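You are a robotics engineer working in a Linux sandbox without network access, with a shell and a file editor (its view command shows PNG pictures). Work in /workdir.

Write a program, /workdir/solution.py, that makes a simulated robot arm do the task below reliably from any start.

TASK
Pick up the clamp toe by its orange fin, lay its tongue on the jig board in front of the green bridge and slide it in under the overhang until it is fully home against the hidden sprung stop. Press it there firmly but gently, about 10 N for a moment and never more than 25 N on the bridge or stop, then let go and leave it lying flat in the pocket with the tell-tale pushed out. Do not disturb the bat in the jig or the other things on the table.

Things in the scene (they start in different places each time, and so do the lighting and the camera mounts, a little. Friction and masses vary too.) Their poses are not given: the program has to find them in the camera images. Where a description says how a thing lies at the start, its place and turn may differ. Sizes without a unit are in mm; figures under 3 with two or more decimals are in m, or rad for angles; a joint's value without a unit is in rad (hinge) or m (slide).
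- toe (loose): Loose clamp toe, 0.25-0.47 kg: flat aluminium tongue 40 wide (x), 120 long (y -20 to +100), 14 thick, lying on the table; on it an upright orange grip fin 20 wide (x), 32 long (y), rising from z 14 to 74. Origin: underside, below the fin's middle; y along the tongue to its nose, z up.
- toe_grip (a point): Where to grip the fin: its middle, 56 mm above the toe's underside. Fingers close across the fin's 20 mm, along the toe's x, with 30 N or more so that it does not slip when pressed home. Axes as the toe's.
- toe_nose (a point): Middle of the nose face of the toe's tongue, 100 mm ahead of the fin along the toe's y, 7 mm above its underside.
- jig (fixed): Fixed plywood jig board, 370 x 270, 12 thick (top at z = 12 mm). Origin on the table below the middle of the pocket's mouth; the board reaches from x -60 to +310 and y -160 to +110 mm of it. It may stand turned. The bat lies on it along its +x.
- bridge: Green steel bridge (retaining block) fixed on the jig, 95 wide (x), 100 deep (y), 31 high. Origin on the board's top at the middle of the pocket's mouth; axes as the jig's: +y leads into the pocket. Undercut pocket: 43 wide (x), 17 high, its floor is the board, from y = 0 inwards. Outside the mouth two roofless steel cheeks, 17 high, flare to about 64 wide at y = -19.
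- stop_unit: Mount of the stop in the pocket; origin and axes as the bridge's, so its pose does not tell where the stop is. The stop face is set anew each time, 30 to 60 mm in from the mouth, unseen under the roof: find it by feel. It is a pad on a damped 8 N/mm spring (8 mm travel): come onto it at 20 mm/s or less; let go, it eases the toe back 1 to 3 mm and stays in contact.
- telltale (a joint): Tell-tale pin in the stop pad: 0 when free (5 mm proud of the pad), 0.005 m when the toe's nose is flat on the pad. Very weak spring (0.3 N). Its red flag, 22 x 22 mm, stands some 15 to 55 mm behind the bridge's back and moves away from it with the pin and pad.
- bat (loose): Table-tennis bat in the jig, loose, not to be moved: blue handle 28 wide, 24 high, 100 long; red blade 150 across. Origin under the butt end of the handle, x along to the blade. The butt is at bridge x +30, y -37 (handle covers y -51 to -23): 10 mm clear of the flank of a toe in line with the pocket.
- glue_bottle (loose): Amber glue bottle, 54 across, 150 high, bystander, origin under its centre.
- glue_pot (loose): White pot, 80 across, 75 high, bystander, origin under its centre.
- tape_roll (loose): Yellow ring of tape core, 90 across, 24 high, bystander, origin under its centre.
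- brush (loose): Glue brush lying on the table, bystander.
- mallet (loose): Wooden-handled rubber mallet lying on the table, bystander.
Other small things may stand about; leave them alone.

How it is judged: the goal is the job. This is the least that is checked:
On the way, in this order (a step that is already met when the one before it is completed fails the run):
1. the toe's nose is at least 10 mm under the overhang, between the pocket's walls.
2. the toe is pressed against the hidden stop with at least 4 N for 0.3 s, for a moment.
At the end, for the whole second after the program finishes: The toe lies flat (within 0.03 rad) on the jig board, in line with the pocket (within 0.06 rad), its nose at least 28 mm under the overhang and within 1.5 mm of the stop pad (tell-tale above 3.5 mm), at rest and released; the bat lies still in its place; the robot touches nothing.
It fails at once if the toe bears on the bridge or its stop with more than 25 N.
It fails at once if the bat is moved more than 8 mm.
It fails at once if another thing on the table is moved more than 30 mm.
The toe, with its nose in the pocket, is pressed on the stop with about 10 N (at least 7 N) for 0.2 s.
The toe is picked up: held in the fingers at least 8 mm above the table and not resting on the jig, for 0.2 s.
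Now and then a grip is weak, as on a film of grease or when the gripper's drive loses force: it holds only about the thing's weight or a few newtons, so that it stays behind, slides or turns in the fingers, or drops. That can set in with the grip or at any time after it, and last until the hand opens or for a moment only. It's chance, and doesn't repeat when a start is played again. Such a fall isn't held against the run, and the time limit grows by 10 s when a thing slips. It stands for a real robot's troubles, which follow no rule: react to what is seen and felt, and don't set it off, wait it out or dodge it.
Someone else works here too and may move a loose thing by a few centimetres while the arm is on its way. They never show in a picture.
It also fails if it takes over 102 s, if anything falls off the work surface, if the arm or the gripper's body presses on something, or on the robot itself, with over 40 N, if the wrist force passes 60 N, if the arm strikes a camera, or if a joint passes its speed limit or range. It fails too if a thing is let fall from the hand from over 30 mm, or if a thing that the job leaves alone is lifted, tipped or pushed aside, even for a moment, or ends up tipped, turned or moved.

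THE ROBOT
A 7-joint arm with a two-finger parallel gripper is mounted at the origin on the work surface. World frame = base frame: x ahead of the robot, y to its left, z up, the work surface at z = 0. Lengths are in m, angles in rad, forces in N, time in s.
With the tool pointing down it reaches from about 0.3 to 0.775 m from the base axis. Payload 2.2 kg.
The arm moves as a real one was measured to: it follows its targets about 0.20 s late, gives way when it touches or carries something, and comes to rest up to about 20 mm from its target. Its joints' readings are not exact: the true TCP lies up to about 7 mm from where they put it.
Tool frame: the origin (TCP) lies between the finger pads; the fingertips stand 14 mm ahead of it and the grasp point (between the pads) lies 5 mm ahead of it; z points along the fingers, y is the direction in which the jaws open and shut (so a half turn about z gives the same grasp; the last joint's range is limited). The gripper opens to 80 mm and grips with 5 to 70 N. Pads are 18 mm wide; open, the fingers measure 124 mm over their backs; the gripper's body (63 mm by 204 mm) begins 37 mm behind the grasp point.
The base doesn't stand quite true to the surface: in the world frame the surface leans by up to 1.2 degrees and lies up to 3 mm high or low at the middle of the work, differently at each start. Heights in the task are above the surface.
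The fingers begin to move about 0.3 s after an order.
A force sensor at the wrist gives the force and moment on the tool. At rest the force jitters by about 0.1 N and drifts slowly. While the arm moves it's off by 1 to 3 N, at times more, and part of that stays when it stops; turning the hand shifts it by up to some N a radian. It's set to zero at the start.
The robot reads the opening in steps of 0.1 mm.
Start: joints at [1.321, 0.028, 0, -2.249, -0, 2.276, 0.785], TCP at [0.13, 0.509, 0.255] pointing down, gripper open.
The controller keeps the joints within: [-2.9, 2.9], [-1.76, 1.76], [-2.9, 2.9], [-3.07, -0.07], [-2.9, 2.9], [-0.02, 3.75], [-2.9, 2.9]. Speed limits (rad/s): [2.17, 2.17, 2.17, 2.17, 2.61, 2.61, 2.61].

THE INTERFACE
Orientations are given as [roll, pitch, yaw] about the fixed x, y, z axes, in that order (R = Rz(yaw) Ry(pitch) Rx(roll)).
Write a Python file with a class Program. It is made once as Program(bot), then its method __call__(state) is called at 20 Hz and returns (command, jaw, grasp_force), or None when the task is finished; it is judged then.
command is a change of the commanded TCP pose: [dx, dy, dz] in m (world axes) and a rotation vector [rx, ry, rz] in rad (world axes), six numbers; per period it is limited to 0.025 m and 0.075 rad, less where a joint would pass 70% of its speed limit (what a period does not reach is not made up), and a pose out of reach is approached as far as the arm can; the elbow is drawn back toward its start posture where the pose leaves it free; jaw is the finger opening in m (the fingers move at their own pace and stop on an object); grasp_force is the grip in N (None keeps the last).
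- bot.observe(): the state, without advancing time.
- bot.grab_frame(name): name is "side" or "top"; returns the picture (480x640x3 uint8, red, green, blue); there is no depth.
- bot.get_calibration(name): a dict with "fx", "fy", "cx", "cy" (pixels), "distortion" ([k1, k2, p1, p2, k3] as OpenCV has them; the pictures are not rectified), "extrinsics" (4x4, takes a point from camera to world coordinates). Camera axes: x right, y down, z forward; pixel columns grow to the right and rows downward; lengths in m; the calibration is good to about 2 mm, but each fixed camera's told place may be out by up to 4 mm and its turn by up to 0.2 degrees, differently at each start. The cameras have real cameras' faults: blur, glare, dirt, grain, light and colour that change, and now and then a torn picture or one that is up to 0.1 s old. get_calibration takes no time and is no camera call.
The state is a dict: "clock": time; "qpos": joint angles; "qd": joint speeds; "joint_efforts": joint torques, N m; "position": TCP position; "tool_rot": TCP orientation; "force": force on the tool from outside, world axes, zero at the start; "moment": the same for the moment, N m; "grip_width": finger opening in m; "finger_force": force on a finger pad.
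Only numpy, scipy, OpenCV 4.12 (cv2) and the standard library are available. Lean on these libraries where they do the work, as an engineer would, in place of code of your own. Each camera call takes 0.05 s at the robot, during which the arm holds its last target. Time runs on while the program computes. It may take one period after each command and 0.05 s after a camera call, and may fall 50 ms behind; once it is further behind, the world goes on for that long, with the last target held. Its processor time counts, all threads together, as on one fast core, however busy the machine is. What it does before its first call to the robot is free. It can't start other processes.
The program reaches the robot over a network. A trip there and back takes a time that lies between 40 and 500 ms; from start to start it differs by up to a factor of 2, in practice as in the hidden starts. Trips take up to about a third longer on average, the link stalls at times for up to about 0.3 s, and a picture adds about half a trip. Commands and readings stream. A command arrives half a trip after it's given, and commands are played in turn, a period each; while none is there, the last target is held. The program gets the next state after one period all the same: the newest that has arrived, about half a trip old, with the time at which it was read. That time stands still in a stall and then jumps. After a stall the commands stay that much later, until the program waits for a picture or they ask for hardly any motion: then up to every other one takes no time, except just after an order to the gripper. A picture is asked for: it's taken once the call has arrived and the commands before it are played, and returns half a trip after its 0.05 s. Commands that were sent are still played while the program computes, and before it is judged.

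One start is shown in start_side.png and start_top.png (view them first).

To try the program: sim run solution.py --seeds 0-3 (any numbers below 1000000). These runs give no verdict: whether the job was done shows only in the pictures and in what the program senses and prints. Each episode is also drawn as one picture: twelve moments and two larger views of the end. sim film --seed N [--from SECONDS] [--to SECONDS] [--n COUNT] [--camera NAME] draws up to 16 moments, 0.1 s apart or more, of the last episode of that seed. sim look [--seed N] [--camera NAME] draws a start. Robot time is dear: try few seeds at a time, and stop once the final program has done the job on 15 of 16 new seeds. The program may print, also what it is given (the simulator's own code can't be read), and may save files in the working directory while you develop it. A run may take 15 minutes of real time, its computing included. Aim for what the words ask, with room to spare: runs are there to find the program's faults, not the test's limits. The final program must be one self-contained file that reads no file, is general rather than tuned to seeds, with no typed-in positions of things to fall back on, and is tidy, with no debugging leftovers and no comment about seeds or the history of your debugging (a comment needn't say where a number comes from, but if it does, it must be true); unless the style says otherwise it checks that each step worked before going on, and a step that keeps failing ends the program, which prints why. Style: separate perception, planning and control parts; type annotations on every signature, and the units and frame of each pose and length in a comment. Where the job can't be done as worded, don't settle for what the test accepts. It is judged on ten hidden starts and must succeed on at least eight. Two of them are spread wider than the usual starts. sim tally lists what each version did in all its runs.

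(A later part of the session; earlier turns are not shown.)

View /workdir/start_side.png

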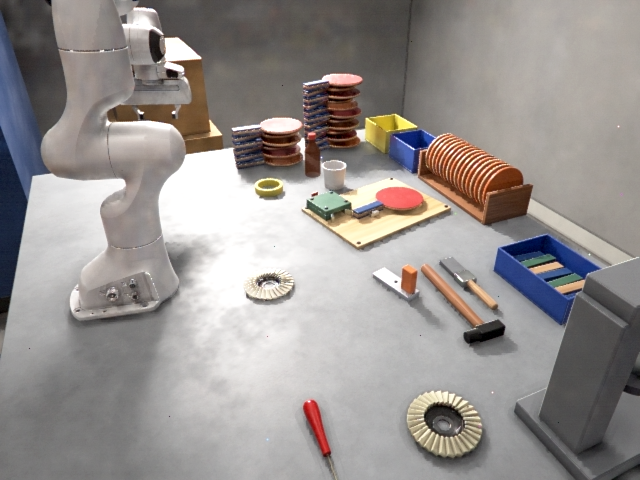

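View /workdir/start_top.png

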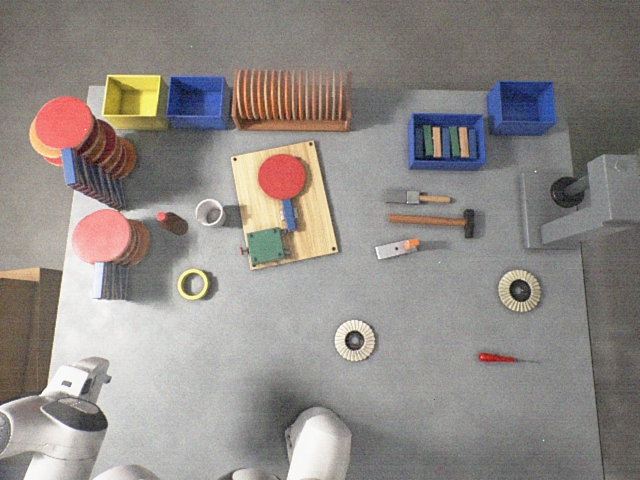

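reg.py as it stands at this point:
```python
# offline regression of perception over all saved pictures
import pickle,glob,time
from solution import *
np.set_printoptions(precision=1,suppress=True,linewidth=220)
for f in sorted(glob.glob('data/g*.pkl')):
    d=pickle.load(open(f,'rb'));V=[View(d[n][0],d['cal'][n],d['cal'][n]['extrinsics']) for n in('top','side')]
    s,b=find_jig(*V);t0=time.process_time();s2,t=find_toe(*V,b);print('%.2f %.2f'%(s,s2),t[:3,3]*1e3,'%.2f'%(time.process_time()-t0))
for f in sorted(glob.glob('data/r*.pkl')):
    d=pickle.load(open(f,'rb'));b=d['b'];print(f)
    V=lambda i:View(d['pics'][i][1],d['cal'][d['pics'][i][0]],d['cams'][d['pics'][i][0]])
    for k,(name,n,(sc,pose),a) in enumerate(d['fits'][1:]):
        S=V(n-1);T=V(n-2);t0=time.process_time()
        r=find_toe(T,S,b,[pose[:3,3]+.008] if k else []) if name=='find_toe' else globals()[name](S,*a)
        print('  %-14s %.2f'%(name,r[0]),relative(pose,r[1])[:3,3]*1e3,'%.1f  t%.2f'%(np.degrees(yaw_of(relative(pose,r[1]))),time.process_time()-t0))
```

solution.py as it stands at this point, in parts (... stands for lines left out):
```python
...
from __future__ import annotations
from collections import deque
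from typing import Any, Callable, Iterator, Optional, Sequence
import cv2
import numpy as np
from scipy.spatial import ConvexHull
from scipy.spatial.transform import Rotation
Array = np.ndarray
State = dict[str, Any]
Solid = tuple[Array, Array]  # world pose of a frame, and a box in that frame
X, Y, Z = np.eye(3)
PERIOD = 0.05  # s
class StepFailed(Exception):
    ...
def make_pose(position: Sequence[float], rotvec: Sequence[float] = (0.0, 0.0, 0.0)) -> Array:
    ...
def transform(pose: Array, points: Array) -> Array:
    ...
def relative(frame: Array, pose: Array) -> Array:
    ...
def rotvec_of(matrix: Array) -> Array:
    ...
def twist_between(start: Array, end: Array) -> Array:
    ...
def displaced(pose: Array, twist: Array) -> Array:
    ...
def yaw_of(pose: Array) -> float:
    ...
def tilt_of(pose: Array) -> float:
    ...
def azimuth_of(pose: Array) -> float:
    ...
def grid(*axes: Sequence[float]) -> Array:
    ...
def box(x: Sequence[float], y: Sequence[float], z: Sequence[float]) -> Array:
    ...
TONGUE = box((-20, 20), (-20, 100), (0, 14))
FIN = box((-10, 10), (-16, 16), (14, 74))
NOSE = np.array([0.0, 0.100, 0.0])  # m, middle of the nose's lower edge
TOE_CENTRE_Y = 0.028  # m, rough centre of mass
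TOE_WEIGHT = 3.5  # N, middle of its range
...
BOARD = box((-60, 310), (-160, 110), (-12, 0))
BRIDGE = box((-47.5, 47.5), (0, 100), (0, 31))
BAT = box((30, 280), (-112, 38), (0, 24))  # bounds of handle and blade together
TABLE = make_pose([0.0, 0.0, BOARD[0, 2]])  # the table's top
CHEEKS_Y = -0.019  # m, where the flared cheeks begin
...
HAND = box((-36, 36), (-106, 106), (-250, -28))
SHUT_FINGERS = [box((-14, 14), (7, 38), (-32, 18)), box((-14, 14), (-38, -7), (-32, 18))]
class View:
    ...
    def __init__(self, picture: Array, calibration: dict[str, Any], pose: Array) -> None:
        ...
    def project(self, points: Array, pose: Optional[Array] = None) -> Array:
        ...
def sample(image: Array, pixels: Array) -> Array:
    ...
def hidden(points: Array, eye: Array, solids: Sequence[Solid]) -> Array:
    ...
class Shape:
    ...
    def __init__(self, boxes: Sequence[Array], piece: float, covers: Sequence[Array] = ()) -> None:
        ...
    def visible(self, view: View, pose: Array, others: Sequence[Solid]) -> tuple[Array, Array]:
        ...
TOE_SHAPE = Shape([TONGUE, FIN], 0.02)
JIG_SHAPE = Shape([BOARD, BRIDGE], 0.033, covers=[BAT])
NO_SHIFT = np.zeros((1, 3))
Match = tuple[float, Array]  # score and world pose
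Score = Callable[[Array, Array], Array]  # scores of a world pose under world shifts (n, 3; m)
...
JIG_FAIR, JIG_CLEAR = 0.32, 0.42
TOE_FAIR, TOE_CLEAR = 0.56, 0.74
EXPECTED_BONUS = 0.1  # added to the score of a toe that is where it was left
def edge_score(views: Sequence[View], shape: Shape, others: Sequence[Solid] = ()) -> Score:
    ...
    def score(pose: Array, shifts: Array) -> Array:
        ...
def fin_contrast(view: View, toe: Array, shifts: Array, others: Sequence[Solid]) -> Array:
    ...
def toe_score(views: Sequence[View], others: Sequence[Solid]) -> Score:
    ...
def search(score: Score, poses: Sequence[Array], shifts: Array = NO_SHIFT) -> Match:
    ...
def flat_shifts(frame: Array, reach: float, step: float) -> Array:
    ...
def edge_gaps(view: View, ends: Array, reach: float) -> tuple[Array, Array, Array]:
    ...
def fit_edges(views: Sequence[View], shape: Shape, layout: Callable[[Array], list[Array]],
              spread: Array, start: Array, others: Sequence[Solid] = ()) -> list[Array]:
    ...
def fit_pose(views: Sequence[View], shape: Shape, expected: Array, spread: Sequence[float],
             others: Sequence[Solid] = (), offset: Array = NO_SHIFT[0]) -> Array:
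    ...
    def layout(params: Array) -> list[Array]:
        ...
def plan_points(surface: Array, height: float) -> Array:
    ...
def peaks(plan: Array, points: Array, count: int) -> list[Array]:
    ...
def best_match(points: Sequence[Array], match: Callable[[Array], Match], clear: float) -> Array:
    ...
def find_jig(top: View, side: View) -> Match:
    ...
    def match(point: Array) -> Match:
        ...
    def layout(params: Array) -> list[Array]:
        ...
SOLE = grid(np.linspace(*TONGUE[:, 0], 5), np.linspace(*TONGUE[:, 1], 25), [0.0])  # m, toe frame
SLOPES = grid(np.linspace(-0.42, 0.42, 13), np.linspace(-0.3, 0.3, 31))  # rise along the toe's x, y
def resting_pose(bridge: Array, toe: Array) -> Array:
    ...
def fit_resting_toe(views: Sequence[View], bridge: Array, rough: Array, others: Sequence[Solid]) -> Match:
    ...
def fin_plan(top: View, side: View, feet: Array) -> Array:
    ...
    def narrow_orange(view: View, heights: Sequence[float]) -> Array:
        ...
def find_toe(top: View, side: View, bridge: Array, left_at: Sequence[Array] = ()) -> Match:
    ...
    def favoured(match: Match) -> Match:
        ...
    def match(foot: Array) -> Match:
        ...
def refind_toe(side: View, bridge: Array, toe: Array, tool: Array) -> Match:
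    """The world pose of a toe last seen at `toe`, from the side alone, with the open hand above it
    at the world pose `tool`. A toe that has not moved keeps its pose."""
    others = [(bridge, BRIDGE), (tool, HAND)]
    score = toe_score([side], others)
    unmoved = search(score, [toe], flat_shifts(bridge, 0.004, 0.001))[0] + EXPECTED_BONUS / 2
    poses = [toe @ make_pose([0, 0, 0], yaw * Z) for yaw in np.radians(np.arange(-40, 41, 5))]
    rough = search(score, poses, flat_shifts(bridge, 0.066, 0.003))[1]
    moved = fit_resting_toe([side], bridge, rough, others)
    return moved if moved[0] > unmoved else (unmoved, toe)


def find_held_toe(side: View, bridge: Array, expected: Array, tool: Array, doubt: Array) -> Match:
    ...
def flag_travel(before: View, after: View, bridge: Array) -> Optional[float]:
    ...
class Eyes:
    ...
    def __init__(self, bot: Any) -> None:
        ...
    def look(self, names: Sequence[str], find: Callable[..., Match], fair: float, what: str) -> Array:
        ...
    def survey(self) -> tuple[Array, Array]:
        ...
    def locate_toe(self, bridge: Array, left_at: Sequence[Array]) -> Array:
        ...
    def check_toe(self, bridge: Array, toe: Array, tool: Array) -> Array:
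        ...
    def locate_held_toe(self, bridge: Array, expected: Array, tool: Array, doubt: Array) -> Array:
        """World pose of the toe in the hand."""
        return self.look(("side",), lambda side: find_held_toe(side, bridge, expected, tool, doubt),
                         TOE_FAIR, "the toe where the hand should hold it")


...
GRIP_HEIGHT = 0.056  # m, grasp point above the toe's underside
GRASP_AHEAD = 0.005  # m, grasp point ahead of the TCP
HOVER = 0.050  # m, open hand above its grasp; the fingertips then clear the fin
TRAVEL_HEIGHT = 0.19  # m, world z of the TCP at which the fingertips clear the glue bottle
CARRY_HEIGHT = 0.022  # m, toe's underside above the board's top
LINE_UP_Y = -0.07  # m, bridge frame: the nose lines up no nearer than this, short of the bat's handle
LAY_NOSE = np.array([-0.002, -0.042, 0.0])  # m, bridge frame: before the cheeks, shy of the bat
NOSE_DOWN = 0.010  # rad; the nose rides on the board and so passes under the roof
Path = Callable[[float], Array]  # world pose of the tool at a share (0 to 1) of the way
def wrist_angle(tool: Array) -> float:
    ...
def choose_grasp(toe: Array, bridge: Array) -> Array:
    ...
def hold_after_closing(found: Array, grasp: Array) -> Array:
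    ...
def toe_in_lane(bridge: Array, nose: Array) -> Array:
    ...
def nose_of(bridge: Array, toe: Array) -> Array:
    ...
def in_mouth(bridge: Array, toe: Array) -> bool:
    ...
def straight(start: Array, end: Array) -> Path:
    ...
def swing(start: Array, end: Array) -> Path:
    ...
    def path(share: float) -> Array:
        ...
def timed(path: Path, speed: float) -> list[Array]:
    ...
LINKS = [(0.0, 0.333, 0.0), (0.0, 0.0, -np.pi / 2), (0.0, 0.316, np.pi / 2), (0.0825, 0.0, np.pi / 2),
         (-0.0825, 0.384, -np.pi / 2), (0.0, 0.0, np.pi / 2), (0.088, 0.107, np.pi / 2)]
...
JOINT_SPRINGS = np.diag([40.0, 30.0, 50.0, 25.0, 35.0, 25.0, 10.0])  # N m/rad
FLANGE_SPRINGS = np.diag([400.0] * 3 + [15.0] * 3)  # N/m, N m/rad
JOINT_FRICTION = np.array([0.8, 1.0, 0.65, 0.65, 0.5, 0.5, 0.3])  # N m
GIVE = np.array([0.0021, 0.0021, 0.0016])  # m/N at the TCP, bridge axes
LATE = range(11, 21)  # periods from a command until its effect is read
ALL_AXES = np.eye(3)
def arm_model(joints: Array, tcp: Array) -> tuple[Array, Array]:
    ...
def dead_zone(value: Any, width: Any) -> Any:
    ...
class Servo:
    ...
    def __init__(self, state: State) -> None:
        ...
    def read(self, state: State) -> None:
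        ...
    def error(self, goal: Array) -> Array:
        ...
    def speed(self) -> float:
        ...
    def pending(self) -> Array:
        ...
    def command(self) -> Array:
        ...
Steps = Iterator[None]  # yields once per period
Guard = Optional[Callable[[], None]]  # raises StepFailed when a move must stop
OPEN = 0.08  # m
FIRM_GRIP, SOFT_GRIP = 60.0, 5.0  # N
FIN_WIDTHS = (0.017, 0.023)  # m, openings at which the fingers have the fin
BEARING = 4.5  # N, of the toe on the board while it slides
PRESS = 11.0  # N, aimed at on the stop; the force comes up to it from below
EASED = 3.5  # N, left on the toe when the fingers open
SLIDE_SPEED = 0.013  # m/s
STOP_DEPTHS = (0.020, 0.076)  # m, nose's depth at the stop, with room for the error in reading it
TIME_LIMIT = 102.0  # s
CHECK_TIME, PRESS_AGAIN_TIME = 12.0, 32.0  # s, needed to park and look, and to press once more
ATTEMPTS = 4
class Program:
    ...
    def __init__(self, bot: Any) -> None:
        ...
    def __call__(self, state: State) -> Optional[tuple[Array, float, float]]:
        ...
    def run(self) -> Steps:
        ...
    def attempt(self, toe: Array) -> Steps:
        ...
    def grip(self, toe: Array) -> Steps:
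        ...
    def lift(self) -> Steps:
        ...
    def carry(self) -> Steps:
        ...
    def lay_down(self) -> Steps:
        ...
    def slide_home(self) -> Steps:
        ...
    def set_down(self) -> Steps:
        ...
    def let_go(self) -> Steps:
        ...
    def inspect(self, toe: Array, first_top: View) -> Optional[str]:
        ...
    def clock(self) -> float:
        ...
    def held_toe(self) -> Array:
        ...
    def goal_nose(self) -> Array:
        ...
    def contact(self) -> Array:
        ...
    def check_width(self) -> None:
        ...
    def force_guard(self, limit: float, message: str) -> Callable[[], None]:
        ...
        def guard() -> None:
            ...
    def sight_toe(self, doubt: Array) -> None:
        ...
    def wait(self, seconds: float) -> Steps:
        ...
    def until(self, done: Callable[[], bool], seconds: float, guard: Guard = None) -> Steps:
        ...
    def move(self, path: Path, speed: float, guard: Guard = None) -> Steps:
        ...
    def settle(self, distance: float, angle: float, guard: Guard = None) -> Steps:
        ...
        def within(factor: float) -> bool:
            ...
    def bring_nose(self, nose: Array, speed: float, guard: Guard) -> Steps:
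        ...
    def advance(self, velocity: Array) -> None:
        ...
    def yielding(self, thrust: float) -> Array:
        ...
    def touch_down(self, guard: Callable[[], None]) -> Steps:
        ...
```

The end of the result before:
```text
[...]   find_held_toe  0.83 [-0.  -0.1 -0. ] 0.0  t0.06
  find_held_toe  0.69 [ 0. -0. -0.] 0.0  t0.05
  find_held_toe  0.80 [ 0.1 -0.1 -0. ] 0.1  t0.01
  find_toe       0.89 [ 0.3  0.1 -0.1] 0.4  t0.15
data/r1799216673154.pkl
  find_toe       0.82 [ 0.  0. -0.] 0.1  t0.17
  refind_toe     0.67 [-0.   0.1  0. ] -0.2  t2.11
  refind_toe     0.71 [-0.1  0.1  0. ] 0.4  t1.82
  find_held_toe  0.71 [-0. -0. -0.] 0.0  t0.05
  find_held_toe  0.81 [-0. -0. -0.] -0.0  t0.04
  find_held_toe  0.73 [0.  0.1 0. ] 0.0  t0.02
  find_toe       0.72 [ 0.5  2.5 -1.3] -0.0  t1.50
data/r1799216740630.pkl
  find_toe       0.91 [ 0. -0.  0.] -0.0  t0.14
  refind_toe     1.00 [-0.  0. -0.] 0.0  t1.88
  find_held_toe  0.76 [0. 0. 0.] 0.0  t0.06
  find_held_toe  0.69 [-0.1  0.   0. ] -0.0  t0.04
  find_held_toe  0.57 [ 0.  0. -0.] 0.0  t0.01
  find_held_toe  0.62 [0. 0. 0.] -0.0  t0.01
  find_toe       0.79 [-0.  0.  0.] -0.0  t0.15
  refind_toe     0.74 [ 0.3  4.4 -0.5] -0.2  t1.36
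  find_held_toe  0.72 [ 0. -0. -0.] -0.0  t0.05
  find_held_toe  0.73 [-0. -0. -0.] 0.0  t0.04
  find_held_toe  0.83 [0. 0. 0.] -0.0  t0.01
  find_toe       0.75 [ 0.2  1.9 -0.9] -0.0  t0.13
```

```bash
cd /workdir; python3 - <<'E'
s=open('solution.py').read()
def rep(a,b,n=1):
    global s
    assert s.count(a)==n,(a,s.count(a)); s=s.replace(a,b)
rep('''    poses = [toe @ make_pose([0, 0, 0], yaw * Z) for yaw in np.radians(np.arange(-40, 41, 5))]
    rough = search(score, poses, flat_shifts(bridge, 0.066, 0.003))[1]
    moved =''','''    if unmoved > TOE_CLEAR + EXPECTED_BONUS:
        return unmoved, toe
    rough = toe
    for turns, reach in (((-15, 0, 15), 0.066), (range(-28, 29, 4), 0.009)):  # degrees, m
        poses = [rough @ make_pose([0, 0, 0], yaw * Z) for yaw in np.radians(turns)]
        rough = search(score, poses, flat_shifts(bridge, reach, 0.003))[1]
    moved =''')
rep('''                         TOE_FAIR, "the toe where the hand''','''                         TOE_FAIR - EXPECTED_BONUS / 2, "the toe where the hand''')
open('solution.py','w').write(s)
E
python3 reg.py | grep refind
cat > mkfault.py <<'E'
import sys
# usage: tag delay duration mode
tag,delay,dur,mode=sys.argv[1],float(sys.argv[2]),float(sys.argv[3]),sys.argv[4]
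exec(open('mkdev.py').read())
s+=f'''
_Q=Program
class Program(_Q):
    k=None;over=False
    def __call__(s,st):
        r=super().__call__(st)
        if r is None: return r
        if s.k is None and s.log[-1]['tag'].startswith({tag!r}): s.k=len(s.log)
        if s.k is not None and not s.over:
            t=(len(s.log)-s.k)*.05-{delay}
            if t>{dur} or r[1]>.05: s.over=True
            elif t>0: return (r[0],0.0,5.0) if {mode!r}=='soft' else (r[0],0.0215,5.0)
        return r
'''
open('fault.py','w').write(s)
E
python3 mkfault.py carry 1.0 1.0 soft; sim run fault.py --seeds 2;  python3 mkfault.py slide_home 3.0 99 soft; sim run fault.py --seeds 3; python3 mkfault.py carry 4.6 0.6 gap; sim run fault.py --seeds 6
```

```text
  refind_toe     1.00 [-0. -0. -0.] -0.0  t0.00
  refind_toe     0.99 [0. 0. 0.] 0.0  t0.00
  refind_toe     0.82 [-0.  0.  0.] 0.0  t0.58
  refind_toe     0.67 [-0.   0.1  0. ] -0.2  t0.41
  refind_toe     0.71 [-0.1  0.1  0. ] 0.4  t0.64
  refind_toe     1.00 [-0.  0. -0.] 0.0  t0.00
  refind_toe     0.74 [ 0.3  4.4 -0.5] -0.2  t0.41
seed 2: ran (103.02 s, 0.5 s of it while the program computed)
  peaks (forces smoothed over 0.04 s; joint_speed as a share of its limit): {'wrist_N': 26.79, 'joint_speed': 0.44}; upsets: ['toe was moved 19 mm at 5.5 s']
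  printed:
      0.0 find_jig 0.65 
      0.0 find_toe 1.09 nose [ 106.8 -436.6  -11.3] yaw -5.4 tilt 0.1
      8.1 refind_toe 1.05 [18.7 -2.8 -0.8]
      10.7 refind_toe 1.10 [-0. -0.  0.]
    attempt 1 failed at 17.1 s: the fin is not between the fingers
    while setting the toe down: the fin is not between the fingers
      25.5 find_toe 1.16 nose [ 128.6 -442.7  -11.2] yaw -5.2 tilt 0.1
      33.5 refind_toe 1.10 [0. 0. 0.]
      41.1 find_held_toe 0.86 d [0.2 0.6 0.2] rot [-0.  -0.1 -0. ]
      45.5 find_held_toe 0.81 d [ 0.  -3.4 -0.5] rot [ 0.1 -0.1 -0. ]
    attempt 2 failed at 49.9 s: the toe ran into something
      61.0 find_toe 1.03 nose [   3.1 -170.   -12.1] yaw 8.1 tilt 0.0
      68.1 refind_toe 1.03 [-0.  0.  0.]
      75.2 find_held_toe 0.80 d [-0.2 -0.3 -0.1] rot [-0.  -0.   0.1]
      77.7 find_held_toe 0.84 d [-0.3  0.1  0. ] rot [-0.1 -0.   0. ]
      85.6 find_held_toe 0.86 d [-0.7  0.7  0. ] rot [-0.  0.  0.]
    pressed on the stop 36 mm in with 10.3 N
    pressed home; no time is left to check it by camera
    /workdir/data/r1799217303827.pkl
seed 2 drawn, picture: /workdir/pics/film_19_2.png
1 run
seed 3: ran (74.96 s, 0.57 s of it while the program computed)
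  peaks (forces smoothed over 0.04 s; joint_speed as a share of its limit): {'wrist_N': 11.95, 'joint_speed': 0.42}; upsets: ['toe was moved 25 mm at 4.8 s']
  printed:
      0.0 find_jig 0.65 
      0.0 find_toe 1.05 nose [  18.5 -346.1  -13.8] yaw 8.2 tilt 0.1
      7.8 refind_toe 0.88 [-10.   23.8   1.7]
      10.3 refind_toe 1.04 [-0. -0.  0.]
      17.5 find_held_toe 0.81 d [-2.6  0.4  0. ] rot [-0. -0. -0.]
      20.6 find_held_toe 0.77 d [-1.  -1.6 -0.4] rot [ 0.  -0.1  0. ]
      29.0 find_held_toe 0.78 d [-0.1 -1.3 -0. ] rot [ 0.2  0.  -0.4]
    attempt 1 failed at 45.4 s: the fin is not between the fingers
      49.6 find_toe 0.75 nose [ 0.2 34.  -0.7] yaw 3.5 tilt 0.0
      56.3 refind_toe 0.68 [ 0.  0. -0.]
    pressed on the stop 38 mm in with 10.0 N
      71.7 find_toe 0.89 nose [ 1.8 36.  -1. ] yaw -1.0 tilt 0.0
    done: the toe lies in the pocket, -0.018 rad askew, tell-tale 5.0 mm out
    /workdir/data/r1799217449938.pkl
seed 3 drawn, picture: /workdir/pics/film_20_3.png
1 run
seed 6: ran (95.02 s, 0.45 s of it while the program computed)
  peaks (forces smoothed over 0.04 s; joint_speed as a share of its limit): {'wrist_N': 12.42, 'joint_speed': 0.42}
  printed:
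      0.0 find_jig 0.61 
      0.0 find_toe 1.01 nose [ -72.5 -379.3  -12.1] yaw 32.7 tilt 0.0
      8.0 refind_toe 0.97 [0. 0. 0.]
    attempt 1 failed at 14.9 s: the fin is not between the fingers
    while setting the toe down: the fin is not between the fingers
      23.2 find_toe 1.10 nose [ -68.2 -380.7  -12.4] yaw 34.7 tilt 0.1
      31.3 refind_toe 0.96 [ 0. -0. -0.]
      38.9 find_held_toe 0.77 d [2.9 3.2 0.4] rot [-0.1  0.   0.1]
      42.5 find_held_toe 0.84 d [-2.8  1.8  0. ] rot [-0.1 -0.1 -0. ]
    attempt 2 failed at 46.8 s: the fin is not between the fingers
    while setting the toe down: the fin is not between the fingers
      53.9 find_toe 0.99 nose [  -5.6 -153.3   -2.9] yaw 0.9 tilt 4.1
      61.4 refind_toe 0.91 [-0.  0.  0.]
      68.5 find_held_toe 0.80 d [-2.3  0.4  0.1] rot [-0.   0.  -0.1]
      70.4 find_held_toe 0.77 d [ 0.  -0.1 -0. ] rot [-0.  -0.   0.1]
      76.7 find_held_toe 0.80 d [0.9 3.5 0.1] rot [-0.   0.  -0.2]
    pressed on the stop 48 mm in with 10.6 N
    pressed home; no time is left to check it by camera
    /workdir/data/r1799217556298.pkl
seed 6 drawn, picture: /workdir/pics/film_21_6.png
1 run
```

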